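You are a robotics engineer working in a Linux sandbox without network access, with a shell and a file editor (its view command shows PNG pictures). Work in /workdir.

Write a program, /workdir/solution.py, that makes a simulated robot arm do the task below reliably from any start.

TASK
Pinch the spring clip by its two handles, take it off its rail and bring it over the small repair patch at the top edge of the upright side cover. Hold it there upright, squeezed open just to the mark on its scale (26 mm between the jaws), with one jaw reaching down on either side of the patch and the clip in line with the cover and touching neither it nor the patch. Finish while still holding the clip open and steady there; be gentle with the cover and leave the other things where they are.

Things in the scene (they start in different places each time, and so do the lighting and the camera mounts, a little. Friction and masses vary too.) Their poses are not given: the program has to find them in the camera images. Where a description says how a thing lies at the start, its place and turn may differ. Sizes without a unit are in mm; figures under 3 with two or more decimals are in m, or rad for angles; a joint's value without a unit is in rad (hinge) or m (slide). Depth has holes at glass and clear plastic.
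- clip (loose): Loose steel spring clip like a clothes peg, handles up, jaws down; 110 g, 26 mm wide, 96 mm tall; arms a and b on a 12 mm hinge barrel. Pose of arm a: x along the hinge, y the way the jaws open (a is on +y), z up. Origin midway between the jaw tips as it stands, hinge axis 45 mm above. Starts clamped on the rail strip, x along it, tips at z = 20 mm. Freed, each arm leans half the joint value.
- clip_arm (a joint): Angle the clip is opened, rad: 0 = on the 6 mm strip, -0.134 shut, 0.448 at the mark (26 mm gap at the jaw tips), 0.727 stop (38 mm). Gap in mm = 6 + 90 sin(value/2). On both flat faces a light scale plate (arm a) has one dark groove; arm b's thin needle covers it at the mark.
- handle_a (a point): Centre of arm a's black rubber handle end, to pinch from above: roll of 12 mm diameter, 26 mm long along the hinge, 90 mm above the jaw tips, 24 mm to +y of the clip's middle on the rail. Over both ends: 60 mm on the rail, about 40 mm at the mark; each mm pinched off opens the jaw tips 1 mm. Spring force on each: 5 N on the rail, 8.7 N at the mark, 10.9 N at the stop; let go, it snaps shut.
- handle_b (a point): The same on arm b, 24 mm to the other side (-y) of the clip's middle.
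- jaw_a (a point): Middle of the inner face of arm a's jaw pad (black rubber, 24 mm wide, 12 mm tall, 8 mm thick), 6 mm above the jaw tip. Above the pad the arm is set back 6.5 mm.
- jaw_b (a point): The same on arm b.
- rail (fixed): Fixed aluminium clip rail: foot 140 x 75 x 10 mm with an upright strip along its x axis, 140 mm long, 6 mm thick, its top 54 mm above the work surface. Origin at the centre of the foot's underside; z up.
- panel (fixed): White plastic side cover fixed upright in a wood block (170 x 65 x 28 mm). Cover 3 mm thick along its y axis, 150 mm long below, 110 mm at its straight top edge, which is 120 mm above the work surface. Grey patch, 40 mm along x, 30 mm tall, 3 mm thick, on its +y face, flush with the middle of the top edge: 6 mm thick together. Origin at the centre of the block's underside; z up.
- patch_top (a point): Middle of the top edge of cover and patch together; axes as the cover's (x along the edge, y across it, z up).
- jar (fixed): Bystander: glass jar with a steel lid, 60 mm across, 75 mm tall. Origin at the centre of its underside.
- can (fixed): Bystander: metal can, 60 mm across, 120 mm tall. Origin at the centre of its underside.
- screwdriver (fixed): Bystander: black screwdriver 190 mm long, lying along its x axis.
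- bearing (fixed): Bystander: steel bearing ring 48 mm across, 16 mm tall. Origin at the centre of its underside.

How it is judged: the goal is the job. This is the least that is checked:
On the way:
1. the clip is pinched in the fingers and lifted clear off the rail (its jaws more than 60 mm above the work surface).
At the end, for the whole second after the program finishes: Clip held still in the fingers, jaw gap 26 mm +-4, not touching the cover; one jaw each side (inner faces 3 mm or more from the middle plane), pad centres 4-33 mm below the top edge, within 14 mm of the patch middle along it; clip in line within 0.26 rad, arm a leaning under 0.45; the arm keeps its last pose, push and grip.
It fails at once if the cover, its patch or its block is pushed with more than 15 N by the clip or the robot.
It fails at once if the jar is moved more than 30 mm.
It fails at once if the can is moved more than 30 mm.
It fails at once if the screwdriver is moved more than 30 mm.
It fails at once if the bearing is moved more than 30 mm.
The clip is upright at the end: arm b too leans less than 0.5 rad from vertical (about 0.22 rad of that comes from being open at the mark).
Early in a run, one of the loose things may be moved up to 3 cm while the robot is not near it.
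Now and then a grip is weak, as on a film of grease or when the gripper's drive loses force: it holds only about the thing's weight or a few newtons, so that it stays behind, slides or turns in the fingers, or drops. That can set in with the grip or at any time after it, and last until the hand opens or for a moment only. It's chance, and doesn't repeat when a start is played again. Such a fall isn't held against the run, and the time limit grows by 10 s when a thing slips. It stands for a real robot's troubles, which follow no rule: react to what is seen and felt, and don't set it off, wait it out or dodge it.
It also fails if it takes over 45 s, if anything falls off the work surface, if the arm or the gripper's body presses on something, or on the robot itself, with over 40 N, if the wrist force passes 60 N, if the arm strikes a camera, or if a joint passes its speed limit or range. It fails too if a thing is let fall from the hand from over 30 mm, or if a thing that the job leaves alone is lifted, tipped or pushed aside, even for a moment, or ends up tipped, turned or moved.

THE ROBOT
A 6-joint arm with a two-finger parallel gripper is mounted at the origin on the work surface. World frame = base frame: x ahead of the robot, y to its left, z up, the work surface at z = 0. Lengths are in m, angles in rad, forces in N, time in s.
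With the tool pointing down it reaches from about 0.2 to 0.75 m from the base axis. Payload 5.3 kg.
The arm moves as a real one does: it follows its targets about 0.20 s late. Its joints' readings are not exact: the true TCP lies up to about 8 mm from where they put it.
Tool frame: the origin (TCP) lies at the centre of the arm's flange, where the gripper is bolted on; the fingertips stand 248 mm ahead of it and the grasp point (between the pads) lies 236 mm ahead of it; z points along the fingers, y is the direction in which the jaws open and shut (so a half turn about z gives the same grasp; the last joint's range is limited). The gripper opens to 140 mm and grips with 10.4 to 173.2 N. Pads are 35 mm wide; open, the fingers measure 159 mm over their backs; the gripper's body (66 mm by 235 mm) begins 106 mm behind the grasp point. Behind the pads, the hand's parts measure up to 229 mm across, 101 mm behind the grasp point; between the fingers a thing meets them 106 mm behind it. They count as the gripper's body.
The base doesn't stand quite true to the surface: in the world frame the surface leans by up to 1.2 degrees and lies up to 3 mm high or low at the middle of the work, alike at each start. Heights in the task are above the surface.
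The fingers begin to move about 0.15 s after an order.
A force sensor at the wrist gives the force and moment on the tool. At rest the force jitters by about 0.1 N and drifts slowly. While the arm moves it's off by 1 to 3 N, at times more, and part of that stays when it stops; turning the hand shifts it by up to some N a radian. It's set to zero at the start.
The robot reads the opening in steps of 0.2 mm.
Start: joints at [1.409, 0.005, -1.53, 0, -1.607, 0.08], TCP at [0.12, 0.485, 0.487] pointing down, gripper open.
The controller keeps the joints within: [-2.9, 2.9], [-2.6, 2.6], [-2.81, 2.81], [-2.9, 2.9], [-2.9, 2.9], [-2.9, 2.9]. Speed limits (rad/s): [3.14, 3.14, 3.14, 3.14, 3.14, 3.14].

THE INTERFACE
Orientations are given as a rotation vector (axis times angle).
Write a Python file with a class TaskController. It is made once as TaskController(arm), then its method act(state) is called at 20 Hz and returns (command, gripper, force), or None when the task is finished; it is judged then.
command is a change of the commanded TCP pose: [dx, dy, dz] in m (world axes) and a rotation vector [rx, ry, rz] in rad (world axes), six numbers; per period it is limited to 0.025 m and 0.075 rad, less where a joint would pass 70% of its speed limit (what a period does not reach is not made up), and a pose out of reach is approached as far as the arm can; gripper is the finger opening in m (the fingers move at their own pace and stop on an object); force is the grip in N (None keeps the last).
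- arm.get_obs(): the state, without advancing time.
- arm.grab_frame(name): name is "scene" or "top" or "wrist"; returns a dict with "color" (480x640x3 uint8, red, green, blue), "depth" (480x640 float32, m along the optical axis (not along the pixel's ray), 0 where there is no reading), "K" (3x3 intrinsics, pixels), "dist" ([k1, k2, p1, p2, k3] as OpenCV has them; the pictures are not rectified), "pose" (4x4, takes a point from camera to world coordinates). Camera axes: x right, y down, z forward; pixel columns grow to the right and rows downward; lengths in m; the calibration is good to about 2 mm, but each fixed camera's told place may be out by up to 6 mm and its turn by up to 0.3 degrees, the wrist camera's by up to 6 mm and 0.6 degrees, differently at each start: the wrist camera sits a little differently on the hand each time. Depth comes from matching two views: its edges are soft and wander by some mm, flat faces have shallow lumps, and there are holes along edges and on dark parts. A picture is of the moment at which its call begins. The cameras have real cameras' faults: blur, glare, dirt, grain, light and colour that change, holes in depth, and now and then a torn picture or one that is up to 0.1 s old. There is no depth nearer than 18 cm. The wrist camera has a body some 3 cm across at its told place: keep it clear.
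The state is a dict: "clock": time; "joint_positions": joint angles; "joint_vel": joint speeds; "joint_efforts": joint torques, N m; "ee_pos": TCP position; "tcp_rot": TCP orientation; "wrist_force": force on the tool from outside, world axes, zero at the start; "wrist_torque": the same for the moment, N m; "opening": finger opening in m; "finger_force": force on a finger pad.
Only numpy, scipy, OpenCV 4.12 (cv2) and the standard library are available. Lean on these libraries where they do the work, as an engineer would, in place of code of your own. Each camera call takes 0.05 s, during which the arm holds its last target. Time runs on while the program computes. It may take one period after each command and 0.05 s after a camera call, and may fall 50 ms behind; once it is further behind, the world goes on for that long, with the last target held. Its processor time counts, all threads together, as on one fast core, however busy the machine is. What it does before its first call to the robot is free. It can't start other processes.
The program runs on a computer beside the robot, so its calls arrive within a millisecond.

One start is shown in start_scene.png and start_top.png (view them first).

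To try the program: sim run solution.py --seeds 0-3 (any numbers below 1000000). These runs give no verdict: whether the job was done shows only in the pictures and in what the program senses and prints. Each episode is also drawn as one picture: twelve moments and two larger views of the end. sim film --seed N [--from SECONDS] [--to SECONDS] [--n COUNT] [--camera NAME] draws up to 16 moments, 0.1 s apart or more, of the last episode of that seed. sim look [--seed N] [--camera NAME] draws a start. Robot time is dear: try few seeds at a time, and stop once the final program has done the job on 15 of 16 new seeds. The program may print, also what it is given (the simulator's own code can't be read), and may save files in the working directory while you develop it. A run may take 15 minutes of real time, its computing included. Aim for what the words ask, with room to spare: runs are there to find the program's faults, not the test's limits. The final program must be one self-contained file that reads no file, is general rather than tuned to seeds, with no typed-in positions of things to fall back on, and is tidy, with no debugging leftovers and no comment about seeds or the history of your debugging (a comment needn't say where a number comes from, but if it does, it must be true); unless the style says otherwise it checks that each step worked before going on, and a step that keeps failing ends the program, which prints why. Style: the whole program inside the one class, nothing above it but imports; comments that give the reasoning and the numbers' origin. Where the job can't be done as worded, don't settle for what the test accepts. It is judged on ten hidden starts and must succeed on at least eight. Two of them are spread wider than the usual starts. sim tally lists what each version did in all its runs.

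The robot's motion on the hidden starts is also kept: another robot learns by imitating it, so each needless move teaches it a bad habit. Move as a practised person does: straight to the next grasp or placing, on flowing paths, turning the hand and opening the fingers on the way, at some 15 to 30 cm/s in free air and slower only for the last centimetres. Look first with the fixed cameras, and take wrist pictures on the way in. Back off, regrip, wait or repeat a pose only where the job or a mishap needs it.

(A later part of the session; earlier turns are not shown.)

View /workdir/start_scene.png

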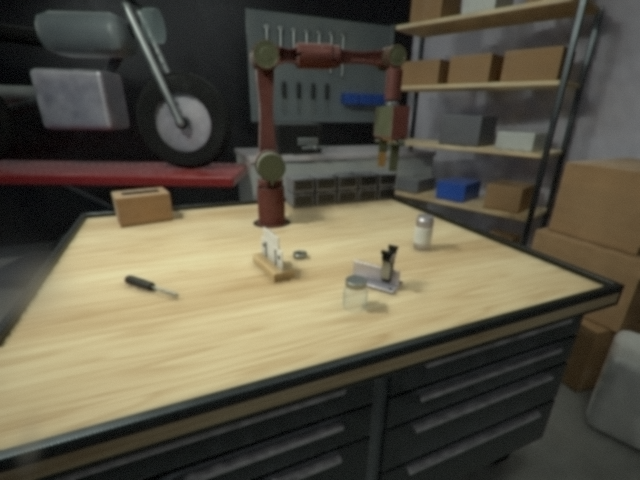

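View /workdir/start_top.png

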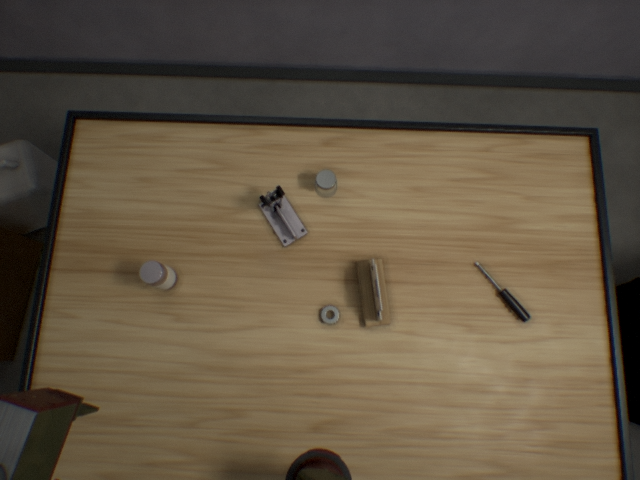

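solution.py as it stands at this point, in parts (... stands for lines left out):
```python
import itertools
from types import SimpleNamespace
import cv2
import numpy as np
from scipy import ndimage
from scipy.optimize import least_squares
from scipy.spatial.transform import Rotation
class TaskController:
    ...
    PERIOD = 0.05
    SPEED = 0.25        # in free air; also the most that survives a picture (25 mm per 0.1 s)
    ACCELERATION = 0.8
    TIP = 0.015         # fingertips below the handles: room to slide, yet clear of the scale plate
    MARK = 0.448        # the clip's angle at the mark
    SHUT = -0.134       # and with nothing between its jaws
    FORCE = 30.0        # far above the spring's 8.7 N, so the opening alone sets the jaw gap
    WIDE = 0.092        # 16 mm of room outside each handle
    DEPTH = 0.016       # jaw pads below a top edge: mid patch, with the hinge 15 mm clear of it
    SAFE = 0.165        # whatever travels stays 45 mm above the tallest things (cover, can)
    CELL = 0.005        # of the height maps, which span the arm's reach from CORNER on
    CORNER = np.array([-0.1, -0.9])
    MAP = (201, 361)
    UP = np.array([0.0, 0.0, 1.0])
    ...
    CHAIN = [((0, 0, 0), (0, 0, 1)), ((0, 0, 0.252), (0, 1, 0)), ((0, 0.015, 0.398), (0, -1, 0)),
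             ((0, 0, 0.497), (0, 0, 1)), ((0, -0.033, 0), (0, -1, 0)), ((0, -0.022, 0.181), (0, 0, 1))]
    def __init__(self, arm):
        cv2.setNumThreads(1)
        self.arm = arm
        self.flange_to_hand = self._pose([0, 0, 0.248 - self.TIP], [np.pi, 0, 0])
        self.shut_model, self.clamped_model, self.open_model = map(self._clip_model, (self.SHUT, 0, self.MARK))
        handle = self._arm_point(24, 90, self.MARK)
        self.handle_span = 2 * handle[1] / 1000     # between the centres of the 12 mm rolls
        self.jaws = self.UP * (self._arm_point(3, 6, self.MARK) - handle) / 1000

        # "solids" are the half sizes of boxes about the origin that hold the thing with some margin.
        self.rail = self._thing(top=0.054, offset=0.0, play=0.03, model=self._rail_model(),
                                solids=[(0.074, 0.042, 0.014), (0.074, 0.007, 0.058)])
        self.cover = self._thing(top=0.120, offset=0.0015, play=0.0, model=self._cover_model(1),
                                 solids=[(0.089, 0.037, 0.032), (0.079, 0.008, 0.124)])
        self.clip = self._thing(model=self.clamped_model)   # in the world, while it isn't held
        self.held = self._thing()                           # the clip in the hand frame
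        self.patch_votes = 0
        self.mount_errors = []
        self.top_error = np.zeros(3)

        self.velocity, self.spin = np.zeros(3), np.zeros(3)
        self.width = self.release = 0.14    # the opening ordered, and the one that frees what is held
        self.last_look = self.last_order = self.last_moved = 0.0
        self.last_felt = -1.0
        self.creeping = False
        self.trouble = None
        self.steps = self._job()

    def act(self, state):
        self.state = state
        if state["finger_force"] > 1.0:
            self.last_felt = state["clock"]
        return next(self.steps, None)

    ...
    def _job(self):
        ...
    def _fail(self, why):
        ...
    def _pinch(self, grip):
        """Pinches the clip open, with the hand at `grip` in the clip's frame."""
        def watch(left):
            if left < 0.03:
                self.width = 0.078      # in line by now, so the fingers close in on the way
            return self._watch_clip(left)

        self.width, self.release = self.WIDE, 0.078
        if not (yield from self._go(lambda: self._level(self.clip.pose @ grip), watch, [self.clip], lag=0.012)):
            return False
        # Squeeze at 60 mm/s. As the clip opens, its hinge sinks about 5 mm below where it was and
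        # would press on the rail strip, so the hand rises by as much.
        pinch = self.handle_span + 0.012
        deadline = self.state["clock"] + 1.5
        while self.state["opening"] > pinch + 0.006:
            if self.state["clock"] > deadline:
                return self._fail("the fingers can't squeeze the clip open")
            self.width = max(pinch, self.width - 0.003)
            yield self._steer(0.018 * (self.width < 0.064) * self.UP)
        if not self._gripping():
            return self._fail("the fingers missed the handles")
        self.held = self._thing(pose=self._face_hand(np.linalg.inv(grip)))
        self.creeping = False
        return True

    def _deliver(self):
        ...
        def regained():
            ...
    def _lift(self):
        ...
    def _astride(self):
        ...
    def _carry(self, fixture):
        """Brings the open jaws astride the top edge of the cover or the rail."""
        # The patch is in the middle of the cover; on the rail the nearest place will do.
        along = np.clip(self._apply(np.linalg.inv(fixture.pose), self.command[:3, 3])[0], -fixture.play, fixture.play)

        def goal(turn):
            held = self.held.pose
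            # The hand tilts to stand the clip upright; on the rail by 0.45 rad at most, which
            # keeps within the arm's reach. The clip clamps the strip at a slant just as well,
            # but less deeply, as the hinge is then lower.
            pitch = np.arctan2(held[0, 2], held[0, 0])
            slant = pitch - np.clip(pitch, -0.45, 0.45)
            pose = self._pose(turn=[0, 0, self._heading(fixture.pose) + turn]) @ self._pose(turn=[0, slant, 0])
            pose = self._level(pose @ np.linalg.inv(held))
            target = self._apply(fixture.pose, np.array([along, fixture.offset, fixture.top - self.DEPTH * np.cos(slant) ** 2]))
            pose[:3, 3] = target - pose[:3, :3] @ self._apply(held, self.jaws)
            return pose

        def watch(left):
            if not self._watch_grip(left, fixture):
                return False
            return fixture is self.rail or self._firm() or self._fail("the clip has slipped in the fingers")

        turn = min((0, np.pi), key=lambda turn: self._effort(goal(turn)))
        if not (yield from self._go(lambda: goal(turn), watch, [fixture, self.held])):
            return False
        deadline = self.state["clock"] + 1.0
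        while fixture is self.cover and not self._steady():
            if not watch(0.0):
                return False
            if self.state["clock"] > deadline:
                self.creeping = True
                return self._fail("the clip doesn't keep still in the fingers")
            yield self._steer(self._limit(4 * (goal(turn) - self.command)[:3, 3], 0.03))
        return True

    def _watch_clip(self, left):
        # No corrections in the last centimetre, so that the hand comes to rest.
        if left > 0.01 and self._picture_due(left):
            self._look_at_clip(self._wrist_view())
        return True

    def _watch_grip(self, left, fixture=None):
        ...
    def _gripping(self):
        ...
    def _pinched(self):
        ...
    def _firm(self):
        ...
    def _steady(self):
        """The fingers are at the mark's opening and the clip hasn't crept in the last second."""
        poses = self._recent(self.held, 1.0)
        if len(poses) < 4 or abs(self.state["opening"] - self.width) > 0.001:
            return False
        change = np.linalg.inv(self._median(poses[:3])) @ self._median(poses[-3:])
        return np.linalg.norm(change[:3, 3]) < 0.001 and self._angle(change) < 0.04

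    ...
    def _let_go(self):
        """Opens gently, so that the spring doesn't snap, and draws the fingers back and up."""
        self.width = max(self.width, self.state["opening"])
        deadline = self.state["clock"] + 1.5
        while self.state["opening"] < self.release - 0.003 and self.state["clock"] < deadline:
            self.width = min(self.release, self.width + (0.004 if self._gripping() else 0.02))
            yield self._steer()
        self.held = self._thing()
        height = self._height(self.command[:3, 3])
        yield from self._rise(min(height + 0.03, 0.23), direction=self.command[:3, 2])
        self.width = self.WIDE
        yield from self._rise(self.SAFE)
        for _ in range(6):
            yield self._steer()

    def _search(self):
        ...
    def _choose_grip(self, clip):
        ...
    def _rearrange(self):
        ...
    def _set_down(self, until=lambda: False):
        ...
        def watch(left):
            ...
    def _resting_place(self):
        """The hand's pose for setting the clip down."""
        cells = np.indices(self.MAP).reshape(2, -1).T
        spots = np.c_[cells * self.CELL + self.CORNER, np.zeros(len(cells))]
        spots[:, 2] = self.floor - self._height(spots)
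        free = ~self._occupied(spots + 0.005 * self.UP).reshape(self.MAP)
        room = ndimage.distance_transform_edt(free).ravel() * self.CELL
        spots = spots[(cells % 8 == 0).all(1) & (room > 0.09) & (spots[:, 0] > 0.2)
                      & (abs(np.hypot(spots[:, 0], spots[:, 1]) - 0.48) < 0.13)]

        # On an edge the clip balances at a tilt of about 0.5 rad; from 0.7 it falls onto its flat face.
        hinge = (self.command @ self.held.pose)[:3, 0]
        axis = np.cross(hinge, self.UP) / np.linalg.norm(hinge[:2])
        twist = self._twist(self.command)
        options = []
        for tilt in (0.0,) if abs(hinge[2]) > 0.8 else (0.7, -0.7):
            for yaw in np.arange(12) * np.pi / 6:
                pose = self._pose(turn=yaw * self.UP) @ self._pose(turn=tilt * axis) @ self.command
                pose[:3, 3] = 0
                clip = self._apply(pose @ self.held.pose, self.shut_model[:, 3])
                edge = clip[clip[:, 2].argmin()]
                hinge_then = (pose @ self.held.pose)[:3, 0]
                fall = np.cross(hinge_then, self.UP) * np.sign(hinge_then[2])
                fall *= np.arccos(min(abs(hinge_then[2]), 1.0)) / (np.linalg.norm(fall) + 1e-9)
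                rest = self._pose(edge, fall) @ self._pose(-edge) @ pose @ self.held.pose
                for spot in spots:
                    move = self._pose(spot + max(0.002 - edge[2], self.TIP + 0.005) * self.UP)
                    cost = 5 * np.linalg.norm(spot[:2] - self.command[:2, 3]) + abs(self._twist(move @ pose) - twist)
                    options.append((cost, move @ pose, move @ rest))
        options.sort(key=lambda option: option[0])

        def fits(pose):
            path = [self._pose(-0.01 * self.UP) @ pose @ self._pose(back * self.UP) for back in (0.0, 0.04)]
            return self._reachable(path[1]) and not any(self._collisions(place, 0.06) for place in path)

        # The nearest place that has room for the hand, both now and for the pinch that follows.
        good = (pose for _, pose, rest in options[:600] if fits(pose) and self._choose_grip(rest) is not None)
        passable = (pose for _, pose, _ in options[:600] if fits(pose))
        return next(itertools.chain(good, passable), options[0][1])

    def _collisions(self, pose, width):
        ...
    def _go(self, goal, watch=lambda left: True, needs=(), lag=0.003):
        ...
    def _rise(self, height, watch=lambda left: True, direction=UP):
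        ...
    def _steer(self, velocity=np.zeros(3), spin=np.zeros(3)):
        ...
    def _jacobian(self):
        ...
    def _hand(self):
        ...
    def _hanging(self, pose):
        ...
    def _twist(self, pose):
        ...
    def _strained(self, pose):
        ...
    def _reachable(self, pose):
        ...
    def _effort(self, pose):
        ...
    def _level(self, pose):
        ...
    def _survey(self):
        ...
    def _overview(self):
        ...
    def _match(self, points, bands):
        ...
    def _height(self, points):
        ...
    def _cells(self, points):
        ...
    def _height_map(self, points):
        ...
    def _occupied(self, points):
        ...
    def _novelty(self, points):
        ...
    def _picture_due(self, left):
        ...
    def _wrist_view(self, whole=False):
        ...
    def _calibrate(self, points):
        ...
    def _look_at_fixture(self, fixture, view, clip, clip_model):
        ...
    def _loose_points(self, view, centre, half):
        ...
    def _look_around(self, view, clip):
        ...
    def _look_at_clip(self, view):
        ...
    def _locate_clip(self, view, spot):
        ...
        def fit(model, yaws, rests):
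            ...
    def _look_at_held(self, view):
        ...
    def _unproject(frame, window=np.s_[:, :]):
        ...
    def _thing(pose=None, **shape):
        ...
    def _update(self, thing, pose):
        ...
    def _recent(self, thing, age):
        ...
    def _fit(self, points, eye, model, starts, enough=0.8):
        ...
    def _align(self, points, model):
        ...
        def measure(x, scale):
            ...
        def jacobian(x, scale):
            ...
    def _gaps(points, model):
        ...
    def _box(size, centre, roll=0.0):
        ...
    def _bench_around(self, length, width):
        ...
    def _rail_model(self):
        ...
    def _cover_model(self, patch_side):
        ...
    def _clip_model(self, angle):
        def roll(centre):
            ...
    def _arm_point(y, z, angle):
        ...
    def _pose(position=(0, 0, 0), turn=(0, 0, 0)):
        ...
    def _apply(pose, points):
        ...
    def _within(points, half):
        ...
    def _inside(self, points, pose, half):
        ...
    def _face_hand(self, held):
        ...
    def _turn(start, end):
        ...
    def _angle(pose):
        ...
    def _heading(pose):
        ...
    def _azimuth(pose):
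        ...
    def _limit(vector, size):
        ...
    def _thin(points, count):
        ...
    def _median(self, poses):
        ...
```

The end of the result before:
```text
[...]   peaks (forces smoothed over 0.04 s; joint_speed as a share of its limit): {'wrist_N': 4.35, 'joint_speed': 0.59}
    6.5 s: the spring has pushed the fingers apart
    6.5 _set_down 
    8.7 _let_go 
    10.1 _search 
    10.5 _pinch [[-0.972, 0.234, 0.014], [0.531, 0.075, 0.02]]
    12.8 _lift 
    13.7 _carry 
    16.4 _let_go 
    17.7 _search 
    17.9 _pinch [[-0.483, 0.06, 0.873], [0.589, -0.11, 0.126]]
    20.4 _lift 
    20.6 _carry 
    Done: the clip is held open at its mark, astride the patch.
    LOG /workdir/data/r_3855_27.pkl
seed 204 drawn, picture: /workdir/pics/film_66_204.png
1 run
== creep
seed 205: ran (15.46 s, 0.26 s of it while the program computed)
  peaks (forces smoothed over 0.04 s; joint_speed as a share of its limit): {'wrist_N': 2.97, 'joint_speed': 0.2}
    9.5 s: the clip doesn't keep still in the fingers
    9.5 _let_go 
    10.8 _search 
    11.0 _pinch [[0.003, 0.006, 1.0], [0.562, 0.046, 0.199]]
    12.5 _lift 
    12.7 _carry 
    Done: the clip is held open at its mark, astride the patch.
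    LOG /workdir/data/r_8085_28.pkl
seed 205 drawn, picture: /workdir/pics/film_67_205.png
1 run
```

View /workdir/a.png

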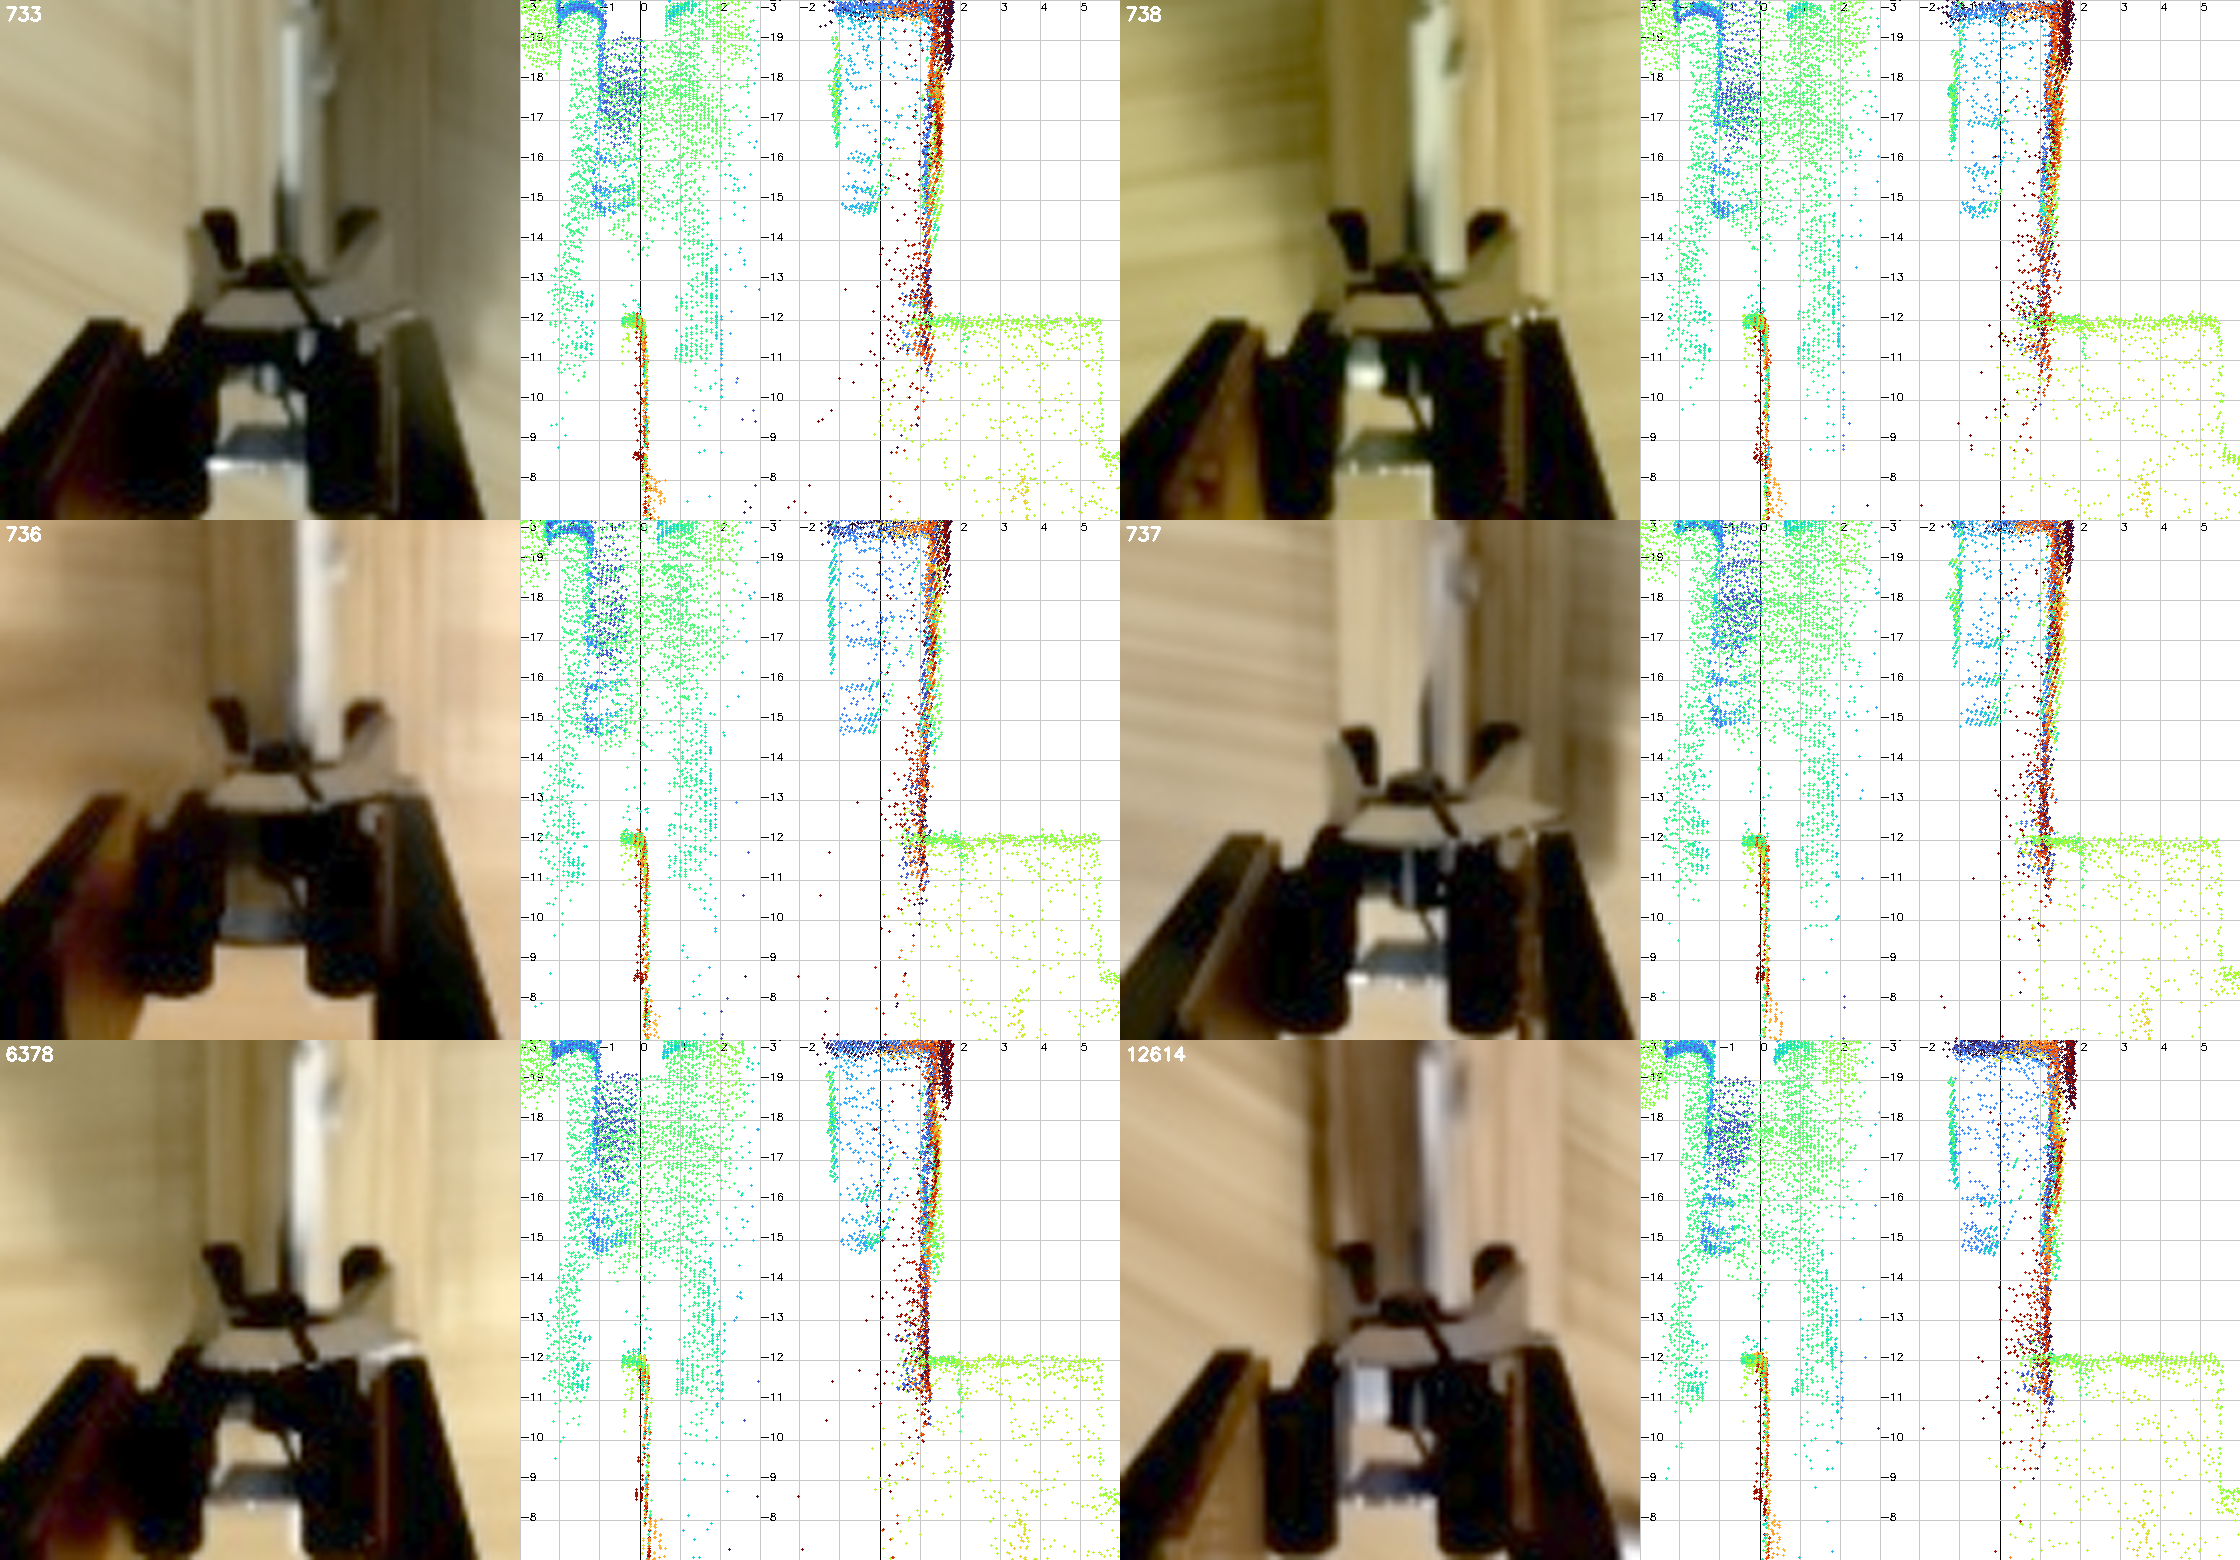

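```bash
cd /workdir; python3 - <<'E'
s=open('solution.py').read()
def rep(a,b,n=1):
    global s
    assert s.count(a)>=1,a
    s=s.replace(a,b)
def between(a,b,new):
    global s
    i=s.index(a);j=s.index(b,i); s=s[:i]+new+s[j:]
rep('''        deadline = self.state["clock"] + 1.5
        while self.state["opening"] > pinch''','''        ceiling, deadline = self.command[2, 3] + 0.009, self.state["clock"] + 1.3
        while self.state["opening"] > pinch''')
rep("0.018 * (self.width < 0.064) * self.UP","0.018 * (self.width < 0.064 and self.command[2, 3] < ceiling) * self.UP")
between('''        deadline = self.state["clock"] + 1.0''',"    def _watch_clip",'''        deadline = self.state["clock"] + 1.5
        while fixture is self.cover and not self._steady():
            if not watch(0.0):
                return False
            if self.state["clock"] > deadline:
                self.creeping = True
                return self._fail("the clip doesn't keep still in the fingers")
            error = (goal(turn) - self.command)[:3, 3]
            yield self._steer(self._limit(4 * error, 0.03) * (np.linalg.norm(error) > 0.002))
        return True

''')
rep('''"""The fingers are at the mark's opening and the clip hasn't crept in the last second."""
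        poses = self._recent(self.held, 1.0)
        if len(poses) < 4 or abs(''','''"""The arm is at rest, the fingers are at the mark, and the clip hasn't crept in the last second."""
        poses = self._recent(self.held, 1.0)
        if len(poses) < 4 or np.linalg.norm(self.track[-1] - self.track[0]) > 0.001:
            return False
        if abs(''')
rep('''        self.state = state
''','''        self.state = state
        self.track = [*self.track[-2:], np.array(state["ee_pos"])]
''')
rep("        self.last_felt = -1.0\n","        self.last_felt = -1.0\n        self.track = []\n")
rep("axis = np.cross(hinge, self.UP) / np.linalg.norm(hinge[:2])","axis = np.cross(hinge, self.UP) / (np.linalg.norm(hinge[:2]) + 1e-9)")
open('solution.py','w').write(s)
E
sed -n 1,470p solution.py; awk 'length>120' solution.py | wc -l; wc -l solution.py
```

```text
import itertools
from types import SimpleNamespace

import cv2
import numpy as np
from scipy import ndimage
from scipy.optimize import least_squares
from scipy.spatial.transform import Rotation


class TaskController:
    """Takes the spring clip off its rail and holds it open astride the cover's patch.

    The top camera finds rail and cover to about a centimetre. On the way in, models of
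    them and of the clip are fitted to the wrist camera's depth. That camera also sees
    a finger and the held clip, so the errors of its mount and of the joints drop out.

    Poses are 4x4 matrices in m; shapes are written in mm, as the task gives them.
    Hand frame: origin where the handles are to sit between the pads, z back up the
    fingers, x towards the wrist camera. Clip frame: origin midway between the handles,
    x along the hinge, z from jaws to handles. In a good grip the two coincide.
    Methods that move the arm are generators that yield one order per period.
    """

    PERIOD = 0.05
    SPEED = 0.25        # in free air; also the most that survives a picture (25 mm per 0.1 s)
    ACCELERATION = 0.8
    TIP = 0.015         # fingertips below the handles: room to slide, yet clear of the scale plate
    MARK = 0.448        # the clip's angle at the mark
    SHUT = -0.134       # and with nothing between its jaws
    FORCE = 30.0        # far above the spring's 8.7 N, so the opening alone sets the jaw gap
    WIDE = 0.092        # 16 mm of room outside each handle
    DEPTH = 0.016       # jaw pads below a top edge: mid patch, with the hinge 15 mm clear of it
    SAFE = 0.165        # whatever travels stays 45 mm above the tallest things (cover, can)
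    CELL = 0.005        # of the height maps, which span the arm's reach from CORNER on
    CORNER = np.array([-0.1, -0.9])
    MAP = (201, 361)
    UP = np.array([0.0, 0.0, 1.0])
    # Each joint's place after the one before, and its axis; fitted to the joint and TCP readings.
    CHAIN = [((0, 0, 0), (0, 0, 1)), ((0, 0, 0.252), (0, 1, 0)), ((0, 0.015, 0.398), (0, -1, 0)),
             ((0, 0, 0.497), (0, 0, 1)), ((0, -0.033, 0), (0, -1, 0)), ((0, -0.022, 0.181), (0, 0, 1))]

    def __init__(self, arm):
        cv2.setNumThreads(1)
        self.arm = arm
        self.flange_to_hand = self._pose([0, 0, 0.248 - self.TIP], [np.pi, 0, 0])
        self.shut_model, self.clamped_model, self.open_model = map(self._clip_model, (self.SHUT, 0, self.MARK))
        handle = self._arm_point(24, 90, self.MARK)
        self.handle_span = 2 * handle[1] / 1000     # between the centres of the 12 mm rolls
        self.jaws = self.UP * (self._arm_point(3, 6, self.MARK) - handle) / 1000

        # "solids" are the half sizes of boxes about the origin that hold the thing with some margin.
        self.rail = self._thing(top=0.054, offset=0.0, play=0.03, model=self._rail_model(),
                                solids=[(0.074, 0.042, 0.014), (0.074, 0.007, 0.058)])
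        self.cover = self._thing(top=0.120, offset=0.0015, play=0.0, model=self._cover_model(1),
                                 solids=[(0.089, 0.037, 0.032), (0.079, 0.008, 0.124)])
        self.clip = self._thing(model=self.clamped_model)   # in the world, while it isn't held
        self.held = self._thing()                           # the clip in the hand frame
        self.patch_votes = 0
        self.mount_errors = []
        self.top_error = np.zeros(3)

        self.velocity, self.spin = np.zeros(3), np.zeros(3)
        self.width = self.release = 0.14    # the opening ordered, and the one that frees what is held
        self.last_look = self.last_order = self.last_moved = 0.0
        self.last_felt = -1.0
        self.track = []
        self.creeping = False
        self.trouble = None
        self.steps = self._job()

    def act(self, state):
        self.state = state
        self.track = [*self.track[-2:], np.array(state["ee_pos"])]
        if state["finger_force"] > 1.0:
            self.last_felt = state["clock"]
        return next(self.steps, None)

    # ------------------------------------------------------------------ the job

    def _job(self):
        self.command = self._hand()
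        if not any(self._survey() for _ in range(3)):
            print("Stopped: the top camera doesn't show the cover and the rail with the clip.")
            return
        # A fallen clip takes up to three rounds: laid flat in the open, put on the rail, pinched anew.
        for attempt in range(7):
            if attempt and not (yield from self._search()):
                break
            grip = self._choose_grip(self.clip.pose)
            if grip is None:
                yield from self._rearrange()
            elif (yield from self._pinch(grip)) and (yield from self._deliver()):
                print("Done: the clip is held open at its mark, astride the patch.")
                return
            yield from self._let_go()
        print(f"Stopped: {self.trouble}.")

    def _fail(self, why):
        self.trouble = why
        print(f"{self.state['clock']:.1f} s: {why}")
        return False

    def _pinch(self, grip):
        """Pinches the clip open, with the hand at `grip` in the clip's frame."""
        def watch(left):
            if left < 0.03:
                self.width = 0.078      # in line by now, so the fingers close in on the way
            return self._watch_clip(left)

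        self.width, self.release = self.WIDE, 0.078
        if not (yield from self._go(lambda: self._level(self.clip.pose @ grip), watch, [self.clip], lag=0.012)):
            return False
        # Squeeze at 60 mm/s. As the clip opens, its hinge sinks about 5 mm below where it was and
        # would press on the rail strip, so the hand rises by as much.
        pinch = self.handle_span + 0.012
        ceiling, deadline = self.command[2, 3] + 0.009, self.state["clock"] + 1.3
        while self.state["opening"] > pinch + 0.006:
            if self.state["clock"] > deadline:
                return self._fail("the fingers can't squeeze the clip open")
            self.width = max(pinch, self.width - 0.003)
            yield self._steer(0.018 * (self.width < 0.064 and self.command[2, 3] < ceiling) * self.UP)
        if not self._gripping():
            return self._fail("the fingers missed the handles")
        self.held = self._thing(pose=self._face_hand(np.linalg.inv(grip)))
        self.creeping = False
        return True

    def _deliver(self):
        """Takes the pinched clip to the cover. If the grip is poor, leaves it where it can be let go."""
        def regained():
            return self._pinched() and self._firm() and not self.creeping

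        for attempt in range(5):
            if not self._gripping() or (attempt and not regained() and self._astride()):
                return False        # lost, or round an edge that it will clamp when released
            if not self._pinched():
                # With its jaws shut it can't go back on the rail.
                if (yield from self._set_down(until=self._pinched)):
                    return False
            elif not (yield from self._lift()):
                continue
            elif regained():
                if (yield from self._carry(self.cover)):
                    return True
            elif (yield from self._carry(self.rail)):
                return False
        if self._gripping() and not self._astride():
            yield from self._set_down()
        return False

    def _lift(self):
        """Goes straight up until the jaw tips are clear of what they stand on or astride."""
        jaws = self._apply(self.command @ self.held.pose, self.jaws)
        near = [thing.top for thing in (self.rail, self.cover) if self._inside(jaws, thing.pose, (0.09, 0.02, 0.2))]
        # Off the bench, the clip has to clear its neighbours before it swings upright.
        lying = self._height(jaws) - self.floor < 0.05 and abs((self.command @ self.held.pose)[2, 2]) < 0.7
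        clear = near[0] + 0.018 if near and not lying else self.SAFE - 0.02
        return (yield from self._rise(self._height(self.command[:3, 3]) + clear + self.floor - self._height(jaws),
                                      self._watch_grip))

    def _astride(self):
        """Whether the jaws will be round the rail strip or the cover once the hand has come to rest."""
        jaws = self._apply(self.command @ self.held.pose, self.jaws)
        jaws += self.velocity * np.linalg.norm(self.velocity) / (2 * self.ACCELERATION)
        return any(self._inside(jaws, thing.pose, (0.065, 0.006, thing.top - 0.005)) for thing in (self.rail, self.cover))

    def _carry(self, fixture):
        """Brings the open jaws astride the top edge of the cover or the rail."""
        # The patch is in the middle of the cover; on the rail the nearest place will do.
        along = np.clip(self._apply(np.linalg.inv(fixture.pose), self.command[:3, 3])[0], -fixture.play, fixture.play)

        def goal(turn):
            held = self.held.pose
            # The hand tilts to stand the clip upright; on the rail by 0.45 rad at most, which
            # keeps within the arm's reach. The clip clamps the strip at a slant just as well,
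            # but less deeply, as the hinge is then lower.
            pitch = np.arctan2(held[0, 2], held[0, 0])
            slant = pitch - np.clip(pitch, -0.45, 0.45)
            pose = self._pose(turn=[0, 0, self._heading(fixture.pose) + turn]) @ self._pose(turn=[0, slant, 0])
            pose = self._level(pose @ np.linalg.inv(held))
            target = self._apply(fixture.pose, np.array([along, fixture.offset, fixture.top - self.DEPTH * np.cos(slant) ** 2]))
            pose[:3, 3] = target - pose[:3, :3] @ self._apply(held, self.jaws)
            return pose

        def watch(left):
            if not self._watch_grip(left, fixture):
                return False
            return fixture is self.rail or self._firm() or self._fail("the clip has slipped in the fingers")

        turn = min((0, np.pi), key=lambda turn: self._effort(goal(turn)))
        if not (yield from self._go(lambda: goal(turn), watch, [fixture, self.held])):
            return False
        deadline = self.state["clock"] + 1.5
        while fixture is self.cover and not self._steady():
            if not watch(0.0):
                return False
            if self.state["clock"] > deadline:
                self.creeping = True
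                return self._fail("the clip doesn't keep still in the fingers")
            error = (goal(turn) - self.command)[:3, 3]
            yield self._steer(self._limit(4 * error, 0.03) * (np.linalg.norm(error) > 0.002))
        return True

    def _watch_clip(self, left):
        # No corrections in the last centimetre, so that the hand comes to rest.
        if left > 0.01 and self._picture_due(left):
            self._look_at_clip(self._wrist_view())
        return True

    def _watch_grip(self, left, fixture=None):
        if self._picture_due(left):
            view = self._wrist_view()
            self._look_at_held(view)
            if fixture is not None:
                self._look_at_fixture(fixture, view, view.hand @ self.held.pose, self.open_model)
            # A clip that is askew between the pads spans less across them at the same jaw gap.
            self.width = self.handle_span * self.held.pose[1, 1] + 0.012
        if not self._gripping():
            return self._fail("the clip has left the fingers")
        return self._pinched() or self._fail("the spring has pushed the fingers apart")

    def _gripping(self):
        """Something presses on the pads, or holds a weak drive's fingers apart."""
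        return self.state["clock"] - self.last_felt < 0.12 or self.state["opening"] > self.width + 0.007

    def _pinched(self):
        return self._gripping() and self.state["opening"] < self.width + 0.007

    def _firm(self):
        """The handles are well on the pads (35 mm wide) and the clip hangs nearly straight."""
        x, _, z = self.held.pose[:3, 3]
        lower_handle = z - abs(self.held.pose[2, 1]) * self.handle_span / 2
        return abs(x) < 0.012 and lower_handle > 0.005 - self.TIP and self.held.pose[2, 2] > np.cos(0.35)

    def _steady(self):
        """The arm is at rest, the fingers are at the mark, and the clip hasn't crept in the last second."""
        poses = self._recent(self.held, 1.0)
        if len(poses) < 4 or np.linalg.norm(self.track[-1] - self.track[0]) > 0.001:
            return False
        if abs(self.state["opening"] - self.width) > 0.001:
            return False
        change = np.linalg.inv(self._median(poses[:3])) @ self._median(poses[-3:])
        return np.linalg.norm(change[:3, 3]) < 0.001 and self._angle(change) < 0.04

    # ----------------------------------------------------------- after a mishap

    def _let_go(self):
        """Opens gently, so that the spring doesn't snap, and draws the fingers back and up."""
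        self.width = max(self.width, self.state["opening"])
        deadline = self.state["clock"] + 1.5
        while self.state["opening"] < self.release - 0.003 and self.state["clock"] < deadline:
            self.width = min(self.release, self.width + (0.004 if self._gripping() else 0.02))
            yield self._steer()
        self.held = self._thing()
        height = self._height(self.command[:3, 3])
        yield from self._rise(min(height + 0.03, 0.23), direction=self.command[:3, 2])
        self.width = self.WIDE
        yield from self._rise(self.SAFE)
        for _ in range(6):
            yield self._steer()

    def _search(self):
        """Finds the clip, however it lies, as whatever stands where the survey saw nothing."""
        for _ in range(5):
            view = self._wrist_view(whole=True)
            spot = self._novelty(np.vstack([self._apply(view.hand, view.points), self._overview()]))
            if spot is None:
                # Swing aside to clear the top camera's view.
                azimuth = self._azimuth(self.command)
                pose = self._pose(turn=(azimuth - np.copysign(0.6, azimuth)) * self.UP) @ self._pose([0.4, 0, 0.25])
            elif self._locate_clip(view, spot):
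                # It may still have been tumbling, so a second picture has to agree.
                found = self.clip.pose
                yield self._steer()
                if self._look_at_clip(self._wrist_view(whole=True)) \
                        and np.linalg.norm((self.clip.fits[-1][1] - found)[:3, 3]) < 0.008:
                    return True
                continue
            else:
                # Put the wrist camera, which sits ahead of the fingers, above it.
                pose = self._pose(spot, np.arctan2(spot[1], spot[0]) * self.UP) @ self._pose([-0.05, 0, 0])
                pose[2, 3] = max(spot[2] + 0.1, 0.2)
            yield from self._go(lambda: pose)
        return self._fail("the clip can't be found")

    def _choose_grip(self, clip):
        """The best hand pose in the clip's frame for pinching the handles, or None."""
        if clip[2, 2] > 0.6:
            # Standing: straight along the clip, or nearer to the vertical if that is out of reach.
            # 2 mm deep, since the handles roll that far down the pads as the clip opens.
            grips = [(self._pose([0, 0, -0.002], [0, pitch, 0]) @ self._pose(turn=[0, 0, turn]), 5 * abs(pitch))
                     for pitch in (0, 0.3, -0.3) for turn in (0, np.pi)]
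        elif abs(clip[2, 0]) > 0.85:
            # Lying flat: the hand leans towards the handles, so that leaning it the other way nearly
            # stands the clip up. The pads' lowest corner stays 3 mm above the clip's underside.
            grips = []
            for pitch in (0.9, 1.05, 1.2):
                corner = self.TIP * np.sin(pitch) + 0.0175 * np.cos(pitch)
                grip = self._pose([corner - 0.010, 0, 0.002], [0, pitch, 0])
                grips.append((self._pose(turn=[0, 0, np.pi * (clip[2, 0] < 0)]) @ grip, 3 * pitch))
            grips = [(grip, cost) for grip, cost in grips if not self._collisions(clip @ grip, self.WIDE)]
        else:
            return None
        grips = [(grip, cost + self._effort(clip @ grip)) for grip, cost in grips if self._reachable(clip @ grip)]
        return min(grips, key=lambda option: option[1])[0] if grips else None

    def _rearrange(self):
        """Picks up a fallen clip that can't be pinched as it lies, and lays it flat in the open."""
        clip = self.clip.pose
        flat = abs(clip[2, 0]) > abs(clip[2, 1])
        across = clip[:3, int(flat)]
        # Grip from above near the hinge, its centre of mass. Across the flat faces the fingertips
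        # go only as deep as the hinge, so that they clear the bench when the hand tilts.
        options = []
        for shift, lift, turn in itertools.product((0, 0.012, -0.012), (0, 0.006), (-np.pi / 2, np.pi / 2)):
            point = self._apply(clip, np.array([0, 0, shift - (0.052 if flat else 0.038)]))
            pose = self._pose(point + (lift + (0.008 if flat else self.TIP - 0.002)) * self.UP,
                              (np.arctan2(across[1], across[0]) + turn) * self.UP)
            # With the wrist camera towards the jaws, the hand already faces the way it will pinch.
            backwards = pose[:3, 0] @ clip[:3, 2] > 0
            options.append((10 * self._collisions(pose, 0.052) + 200 * (abs(shift) + lift)
                            + self._effort(pose) + np.pi * backwards, pose))
        pose = min(options, key=lambda option: option[0])[1]
        if self._collisions(pose, 0.042) or not self._reachable(pose):
            return self._fail("the fallen clip lies where the fingers can't get at it")
        grip = np.linalg.inv(clip) @ pose
        self.width, self.release = 0.052, 0.052 if flat else 0.042
        if not (yield from self._go(lambda: self._pose((self.clip.pose @ grip - pose)[:3, 3]) @ pose,
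                                    self._watch_clip, lag=0.012)):
            return False
        for _ in range(12):
            self.width = max(0.015, self.width - 0.005)
            yield self._steer()
        if not self._gripping():
            return self._fail("the fingers missed the fallen clip")
        self.held = self._thing(pose=np.linalg.inv(self.command) @ self.clip.pose)
        return (yield from self._set_down())

    def _set_down(self, until=lambda: False):
        """Lowers the held clip onto a free part of the bench, so that it will lie flat when released."""
        def watch(left):
            return (self._gripping() or self._fail("the clip has left the fingers")) and not until()

        if not (yield from self._rise(self.SAFE + self._hanging(self.command) - 0.02, watch)):
            return False
        pose = self._resting_place()
        yield from self._go(lambda: pose, watch, lag=0.006)
        return self.command[2, 3] < pose[2, 3] + 0.02     # feeling the bench a little early will do too

    def _resting_place(self):
        """The hand's pose for setting the clip down."""
        cells = np.indices(self.MAP).reshape(2, -1).T
        spots = np.c_[cells * self.CELL + self.CORNER, np.zeros(len(cells))]
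        spots[:, 2] = self.floor - self._height(spots)
        free = ~self._occupied(spots + 0.005 * self.UP).reshape(self.MAP)
        room = ndimage.distance_transform_edt(free).ravel() * self.CELL
        spots = spots[(cells % 8 == 0).all(1) & (room > 0.09) & (spots[:, 0] > 0.2)
                      & (abs(np.hypot(spots[:, 0], spots[:, 1]) - 0.48) < 0.13)]

        # On an edge the clip balances at a tilt of about 0.5 rad; from 0.7 it falls onto its flat face.
        hinge = (self.command @ self.held.pose)[:3, 0]
        axis = np.cross(hinge, self.UP) / (np.linalg.norm(hinge[:2]) + 1e-9)
        twist = self._twist(self.command)
        options = []
        for tilt in (0.0,) if abs(hinge[2]) > 0.8 else (0.7, -0.7):
            for yaw in np.arange(12) * np.pi / 6:
                pose = self._pose(turn=yaw * self.UP) @ self._pose(turn=tilt * axis) @ self.command
                pose[:3, 3] = 0
                clip = self._apply(pose @ self.held.pose, self.shut_model[:, 3])
                edge = clip[clip[:, 2].argmin()]
                hinge_then = (pose @ self.held.pose)[:3, 0]
                fall = np.cross(hinge_then, self.UP) * np.sign(hinge_then[2])
                fall *= np.arccos(min(abs(hinge_then[2]), 1.0)) / (np.linalg.norm(fall) + 1e-9)
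                rest = self._pose(edge, fall) @ self._pose(-edge) @ pose @ self.held.pose
                for spot in spots:
                    move = self._pose(spot + max(0.002 - edge[2], self.TIP + 0.005) * self.UP)
                    cost = 5 * np.linalg.norm(spot[:2] - self.command[:2, 3]) + abs(self._twist(move @ pose) - twist)
                    options.append((cost, move @ pose, move @ rest))
        options.sort(key=lambda option: option[0])

        def fits(pose):
            path = [self._pose(-0.01 * self.UP) @ pose @ self._pose(back * self.UP) for back in (0.0, 0.04)]
            return self._reachable(path[1]) and not any(self._collisions(place, 0.06) for place in path)

        # The nearest place that has room for the hand, both now and for the pinch that follows.
        good = (pose for _, pose, rest in options[:600] if fits(pose) and self._choose_grip(rest) is not None)
        passable = (pose for _, pose, _ in options[:600] if fits(pose))
        return next(itertools.chain(good, passable), options[0][1])

    def _collisions(self, pose, width):
        """How many points on the outline of fingers, body and camera would lie inside something."""
        fingers = np.mgrid[-0.02:0.021:0.01, 0:0.013:0.006, -self.TIP:0.1:0.015].reshape(3, -1).T + [0, width / 2, 0]
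        body = np.mgrid[-0.04:0.041:0.01, 0:0.126:0.0125, 0.095:0.25:0.025].reshape(3, -1).T
        camera = np.mgrid[0.07:0.12:0.01, 0:0.041:0.01, 0.17:0.22:0.02].reshape(3, -1).T
        half = np.vstack([fingers, body, camera])
        return self._occupied(self._apply(pose, np.vstack([half, half * [1, -1, 1]]))).sum()

    # ------------------------------------------------------------------- motion

    def _go(self, goal, watch=lambda left: True, needs=(), lag=0.003):
        """Flows to the pose goal(), which may change on the way, coming down on it from above.

        The hand aims at a point over the goal that sinks as it comes into line, but only while
        the things it `needs` are in sight.
        watch(distance left) is called each period and may call the move off. The move is over
        when the arm, which follows late, is within `lag` of the goal's height.
        """
        deadline = self.state["clock"] + 7.0
        unloaded = self.state["wrist_force"]
        while self.state["clock"] < deadline:
            pose = goal()
            error = (pose - self.command)[:3, 3]
            aside = np.linalg.norm(error[:2])
            # Turn the way that keeps the last joint in its range, even if that is the long way round.
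            swing = self._azimuth(pose) - self._twist(pose) - self._azimuth(self.command) + self._twist(self.command)
            turn = self._turn(self.command, self._pose(turn=[0, 0, np.clip(swing, -2, 2) - swing]) @ pose)
            angle = np.linalg.norm(turn)
            clearance = max(0.04, self.SAFE + self._hanging(pose) - self._height(pose[:3, 3]))
            hover = clearance * np.clip((aside + 0.04 * angle - 0.0015) / 0.025, 0, 1)
            if not all(self._recent(thing, 0.7) for thing in needs):
                hover = max(hover, min(clearance, -error[2]))
            lagging = (self._hand() - pose)[:3, 3]
            if np.linalg.norm(lagging[:2]) > 0.009:
                hover = max(hover, 0.03)        # no lower until the arm itself is in line
            way = error + hover * self.UP
            left = np.linalg.norm(way) + hover
            way[2] += 5 * max(way[2], 0)    # climb early
            velocity = self._limit(7 * way, min(self.SPEED, 0.03 + 1.6 * left))
            velocity[:2] = self._limit(velocity[:2], np.sqrt(self.ACCELERATION * aside))    # brake in time
            rate = min(5.0, 1.2 * self.SPEED / max(aside - 0.03, 0.01))     # turning ends before the descent

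            if not watch(left + 0.1 * max(0.0, angle - 0.2)):
                return False
            # The force reading wanders by up to 3 N in motion; much more near the goal is a touch.
            if left > 0.05:
                unloaded = self.state["wrist_force"]
            elif np.linalg.norm(self.state["wrist_force"] - unloaded) > 8.0:
                self.velocity = 0.05 * self.UP
                return self._fail("the hand has touched something")
            if left < 0.0012 and angle < 0.02 and np.linalg.norm(lagging[:2]) < 0.003 and abs(lagging[2]) < lag:
                return True
            yield self._steer(velocity, self._limit(rate * turn, 1.3))
        return self._fail("the hand doesn't get to its goal")

    def _rise(self, height, watch=lambda left: True, direction=UP):
        """Goes up in a straight line and hands over to the next move without stopping."""
        while self._height(self.command[:3, 3]) < height:
            if not watch(0.15):
                return False
            yield self._steer(0.15 * direction)
        return True

    def _steer(self, velocity=np.zeros(3), spin=np.zeros(3)):
        """One order that eases the hand towards this velocity and spin."""
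        # A picture takes a period of its own, which the next order makes up for.
        step = np.clip(self.state["clock"] - self.last_order, self.PERIOD, 2 * self.PERIOD)
        self.last_order = self.state["clock"]
        self.velocity = self.velocity + self._limit(velocity - self.velocity, self.ACCELERATION * step)
        self.spin = self.spin + self._limit(spin - self.spin, 3.0 * step)
        # The controller drops what it can't reach, so at rest the tally of orders is set to the true pose.
        if np.linalg.norm(self.velocity) > 0.005 or np.linalg.norm(self.spin) > 0.03:
            self.last_moved = self.last_order
        elif self.last_order - self.last_moved > 0.8:
            self.command, self.last_moved = self._hand(), self.last_order
        flange = self.command @ np.linalg.inv(self.flange_to_hand)
        lever = (flange - self.command)[:3, 3]
        turn = self.spin * step
        order = np.r_[self.velocity * step + self._apply(self._pose(turn=turn), lever) - lever, turn]
        # Scaled to what one period allows: 25 mm, 0.075 rad, and 0.11 rad a joint less a margin.
8
958 solution.py
```

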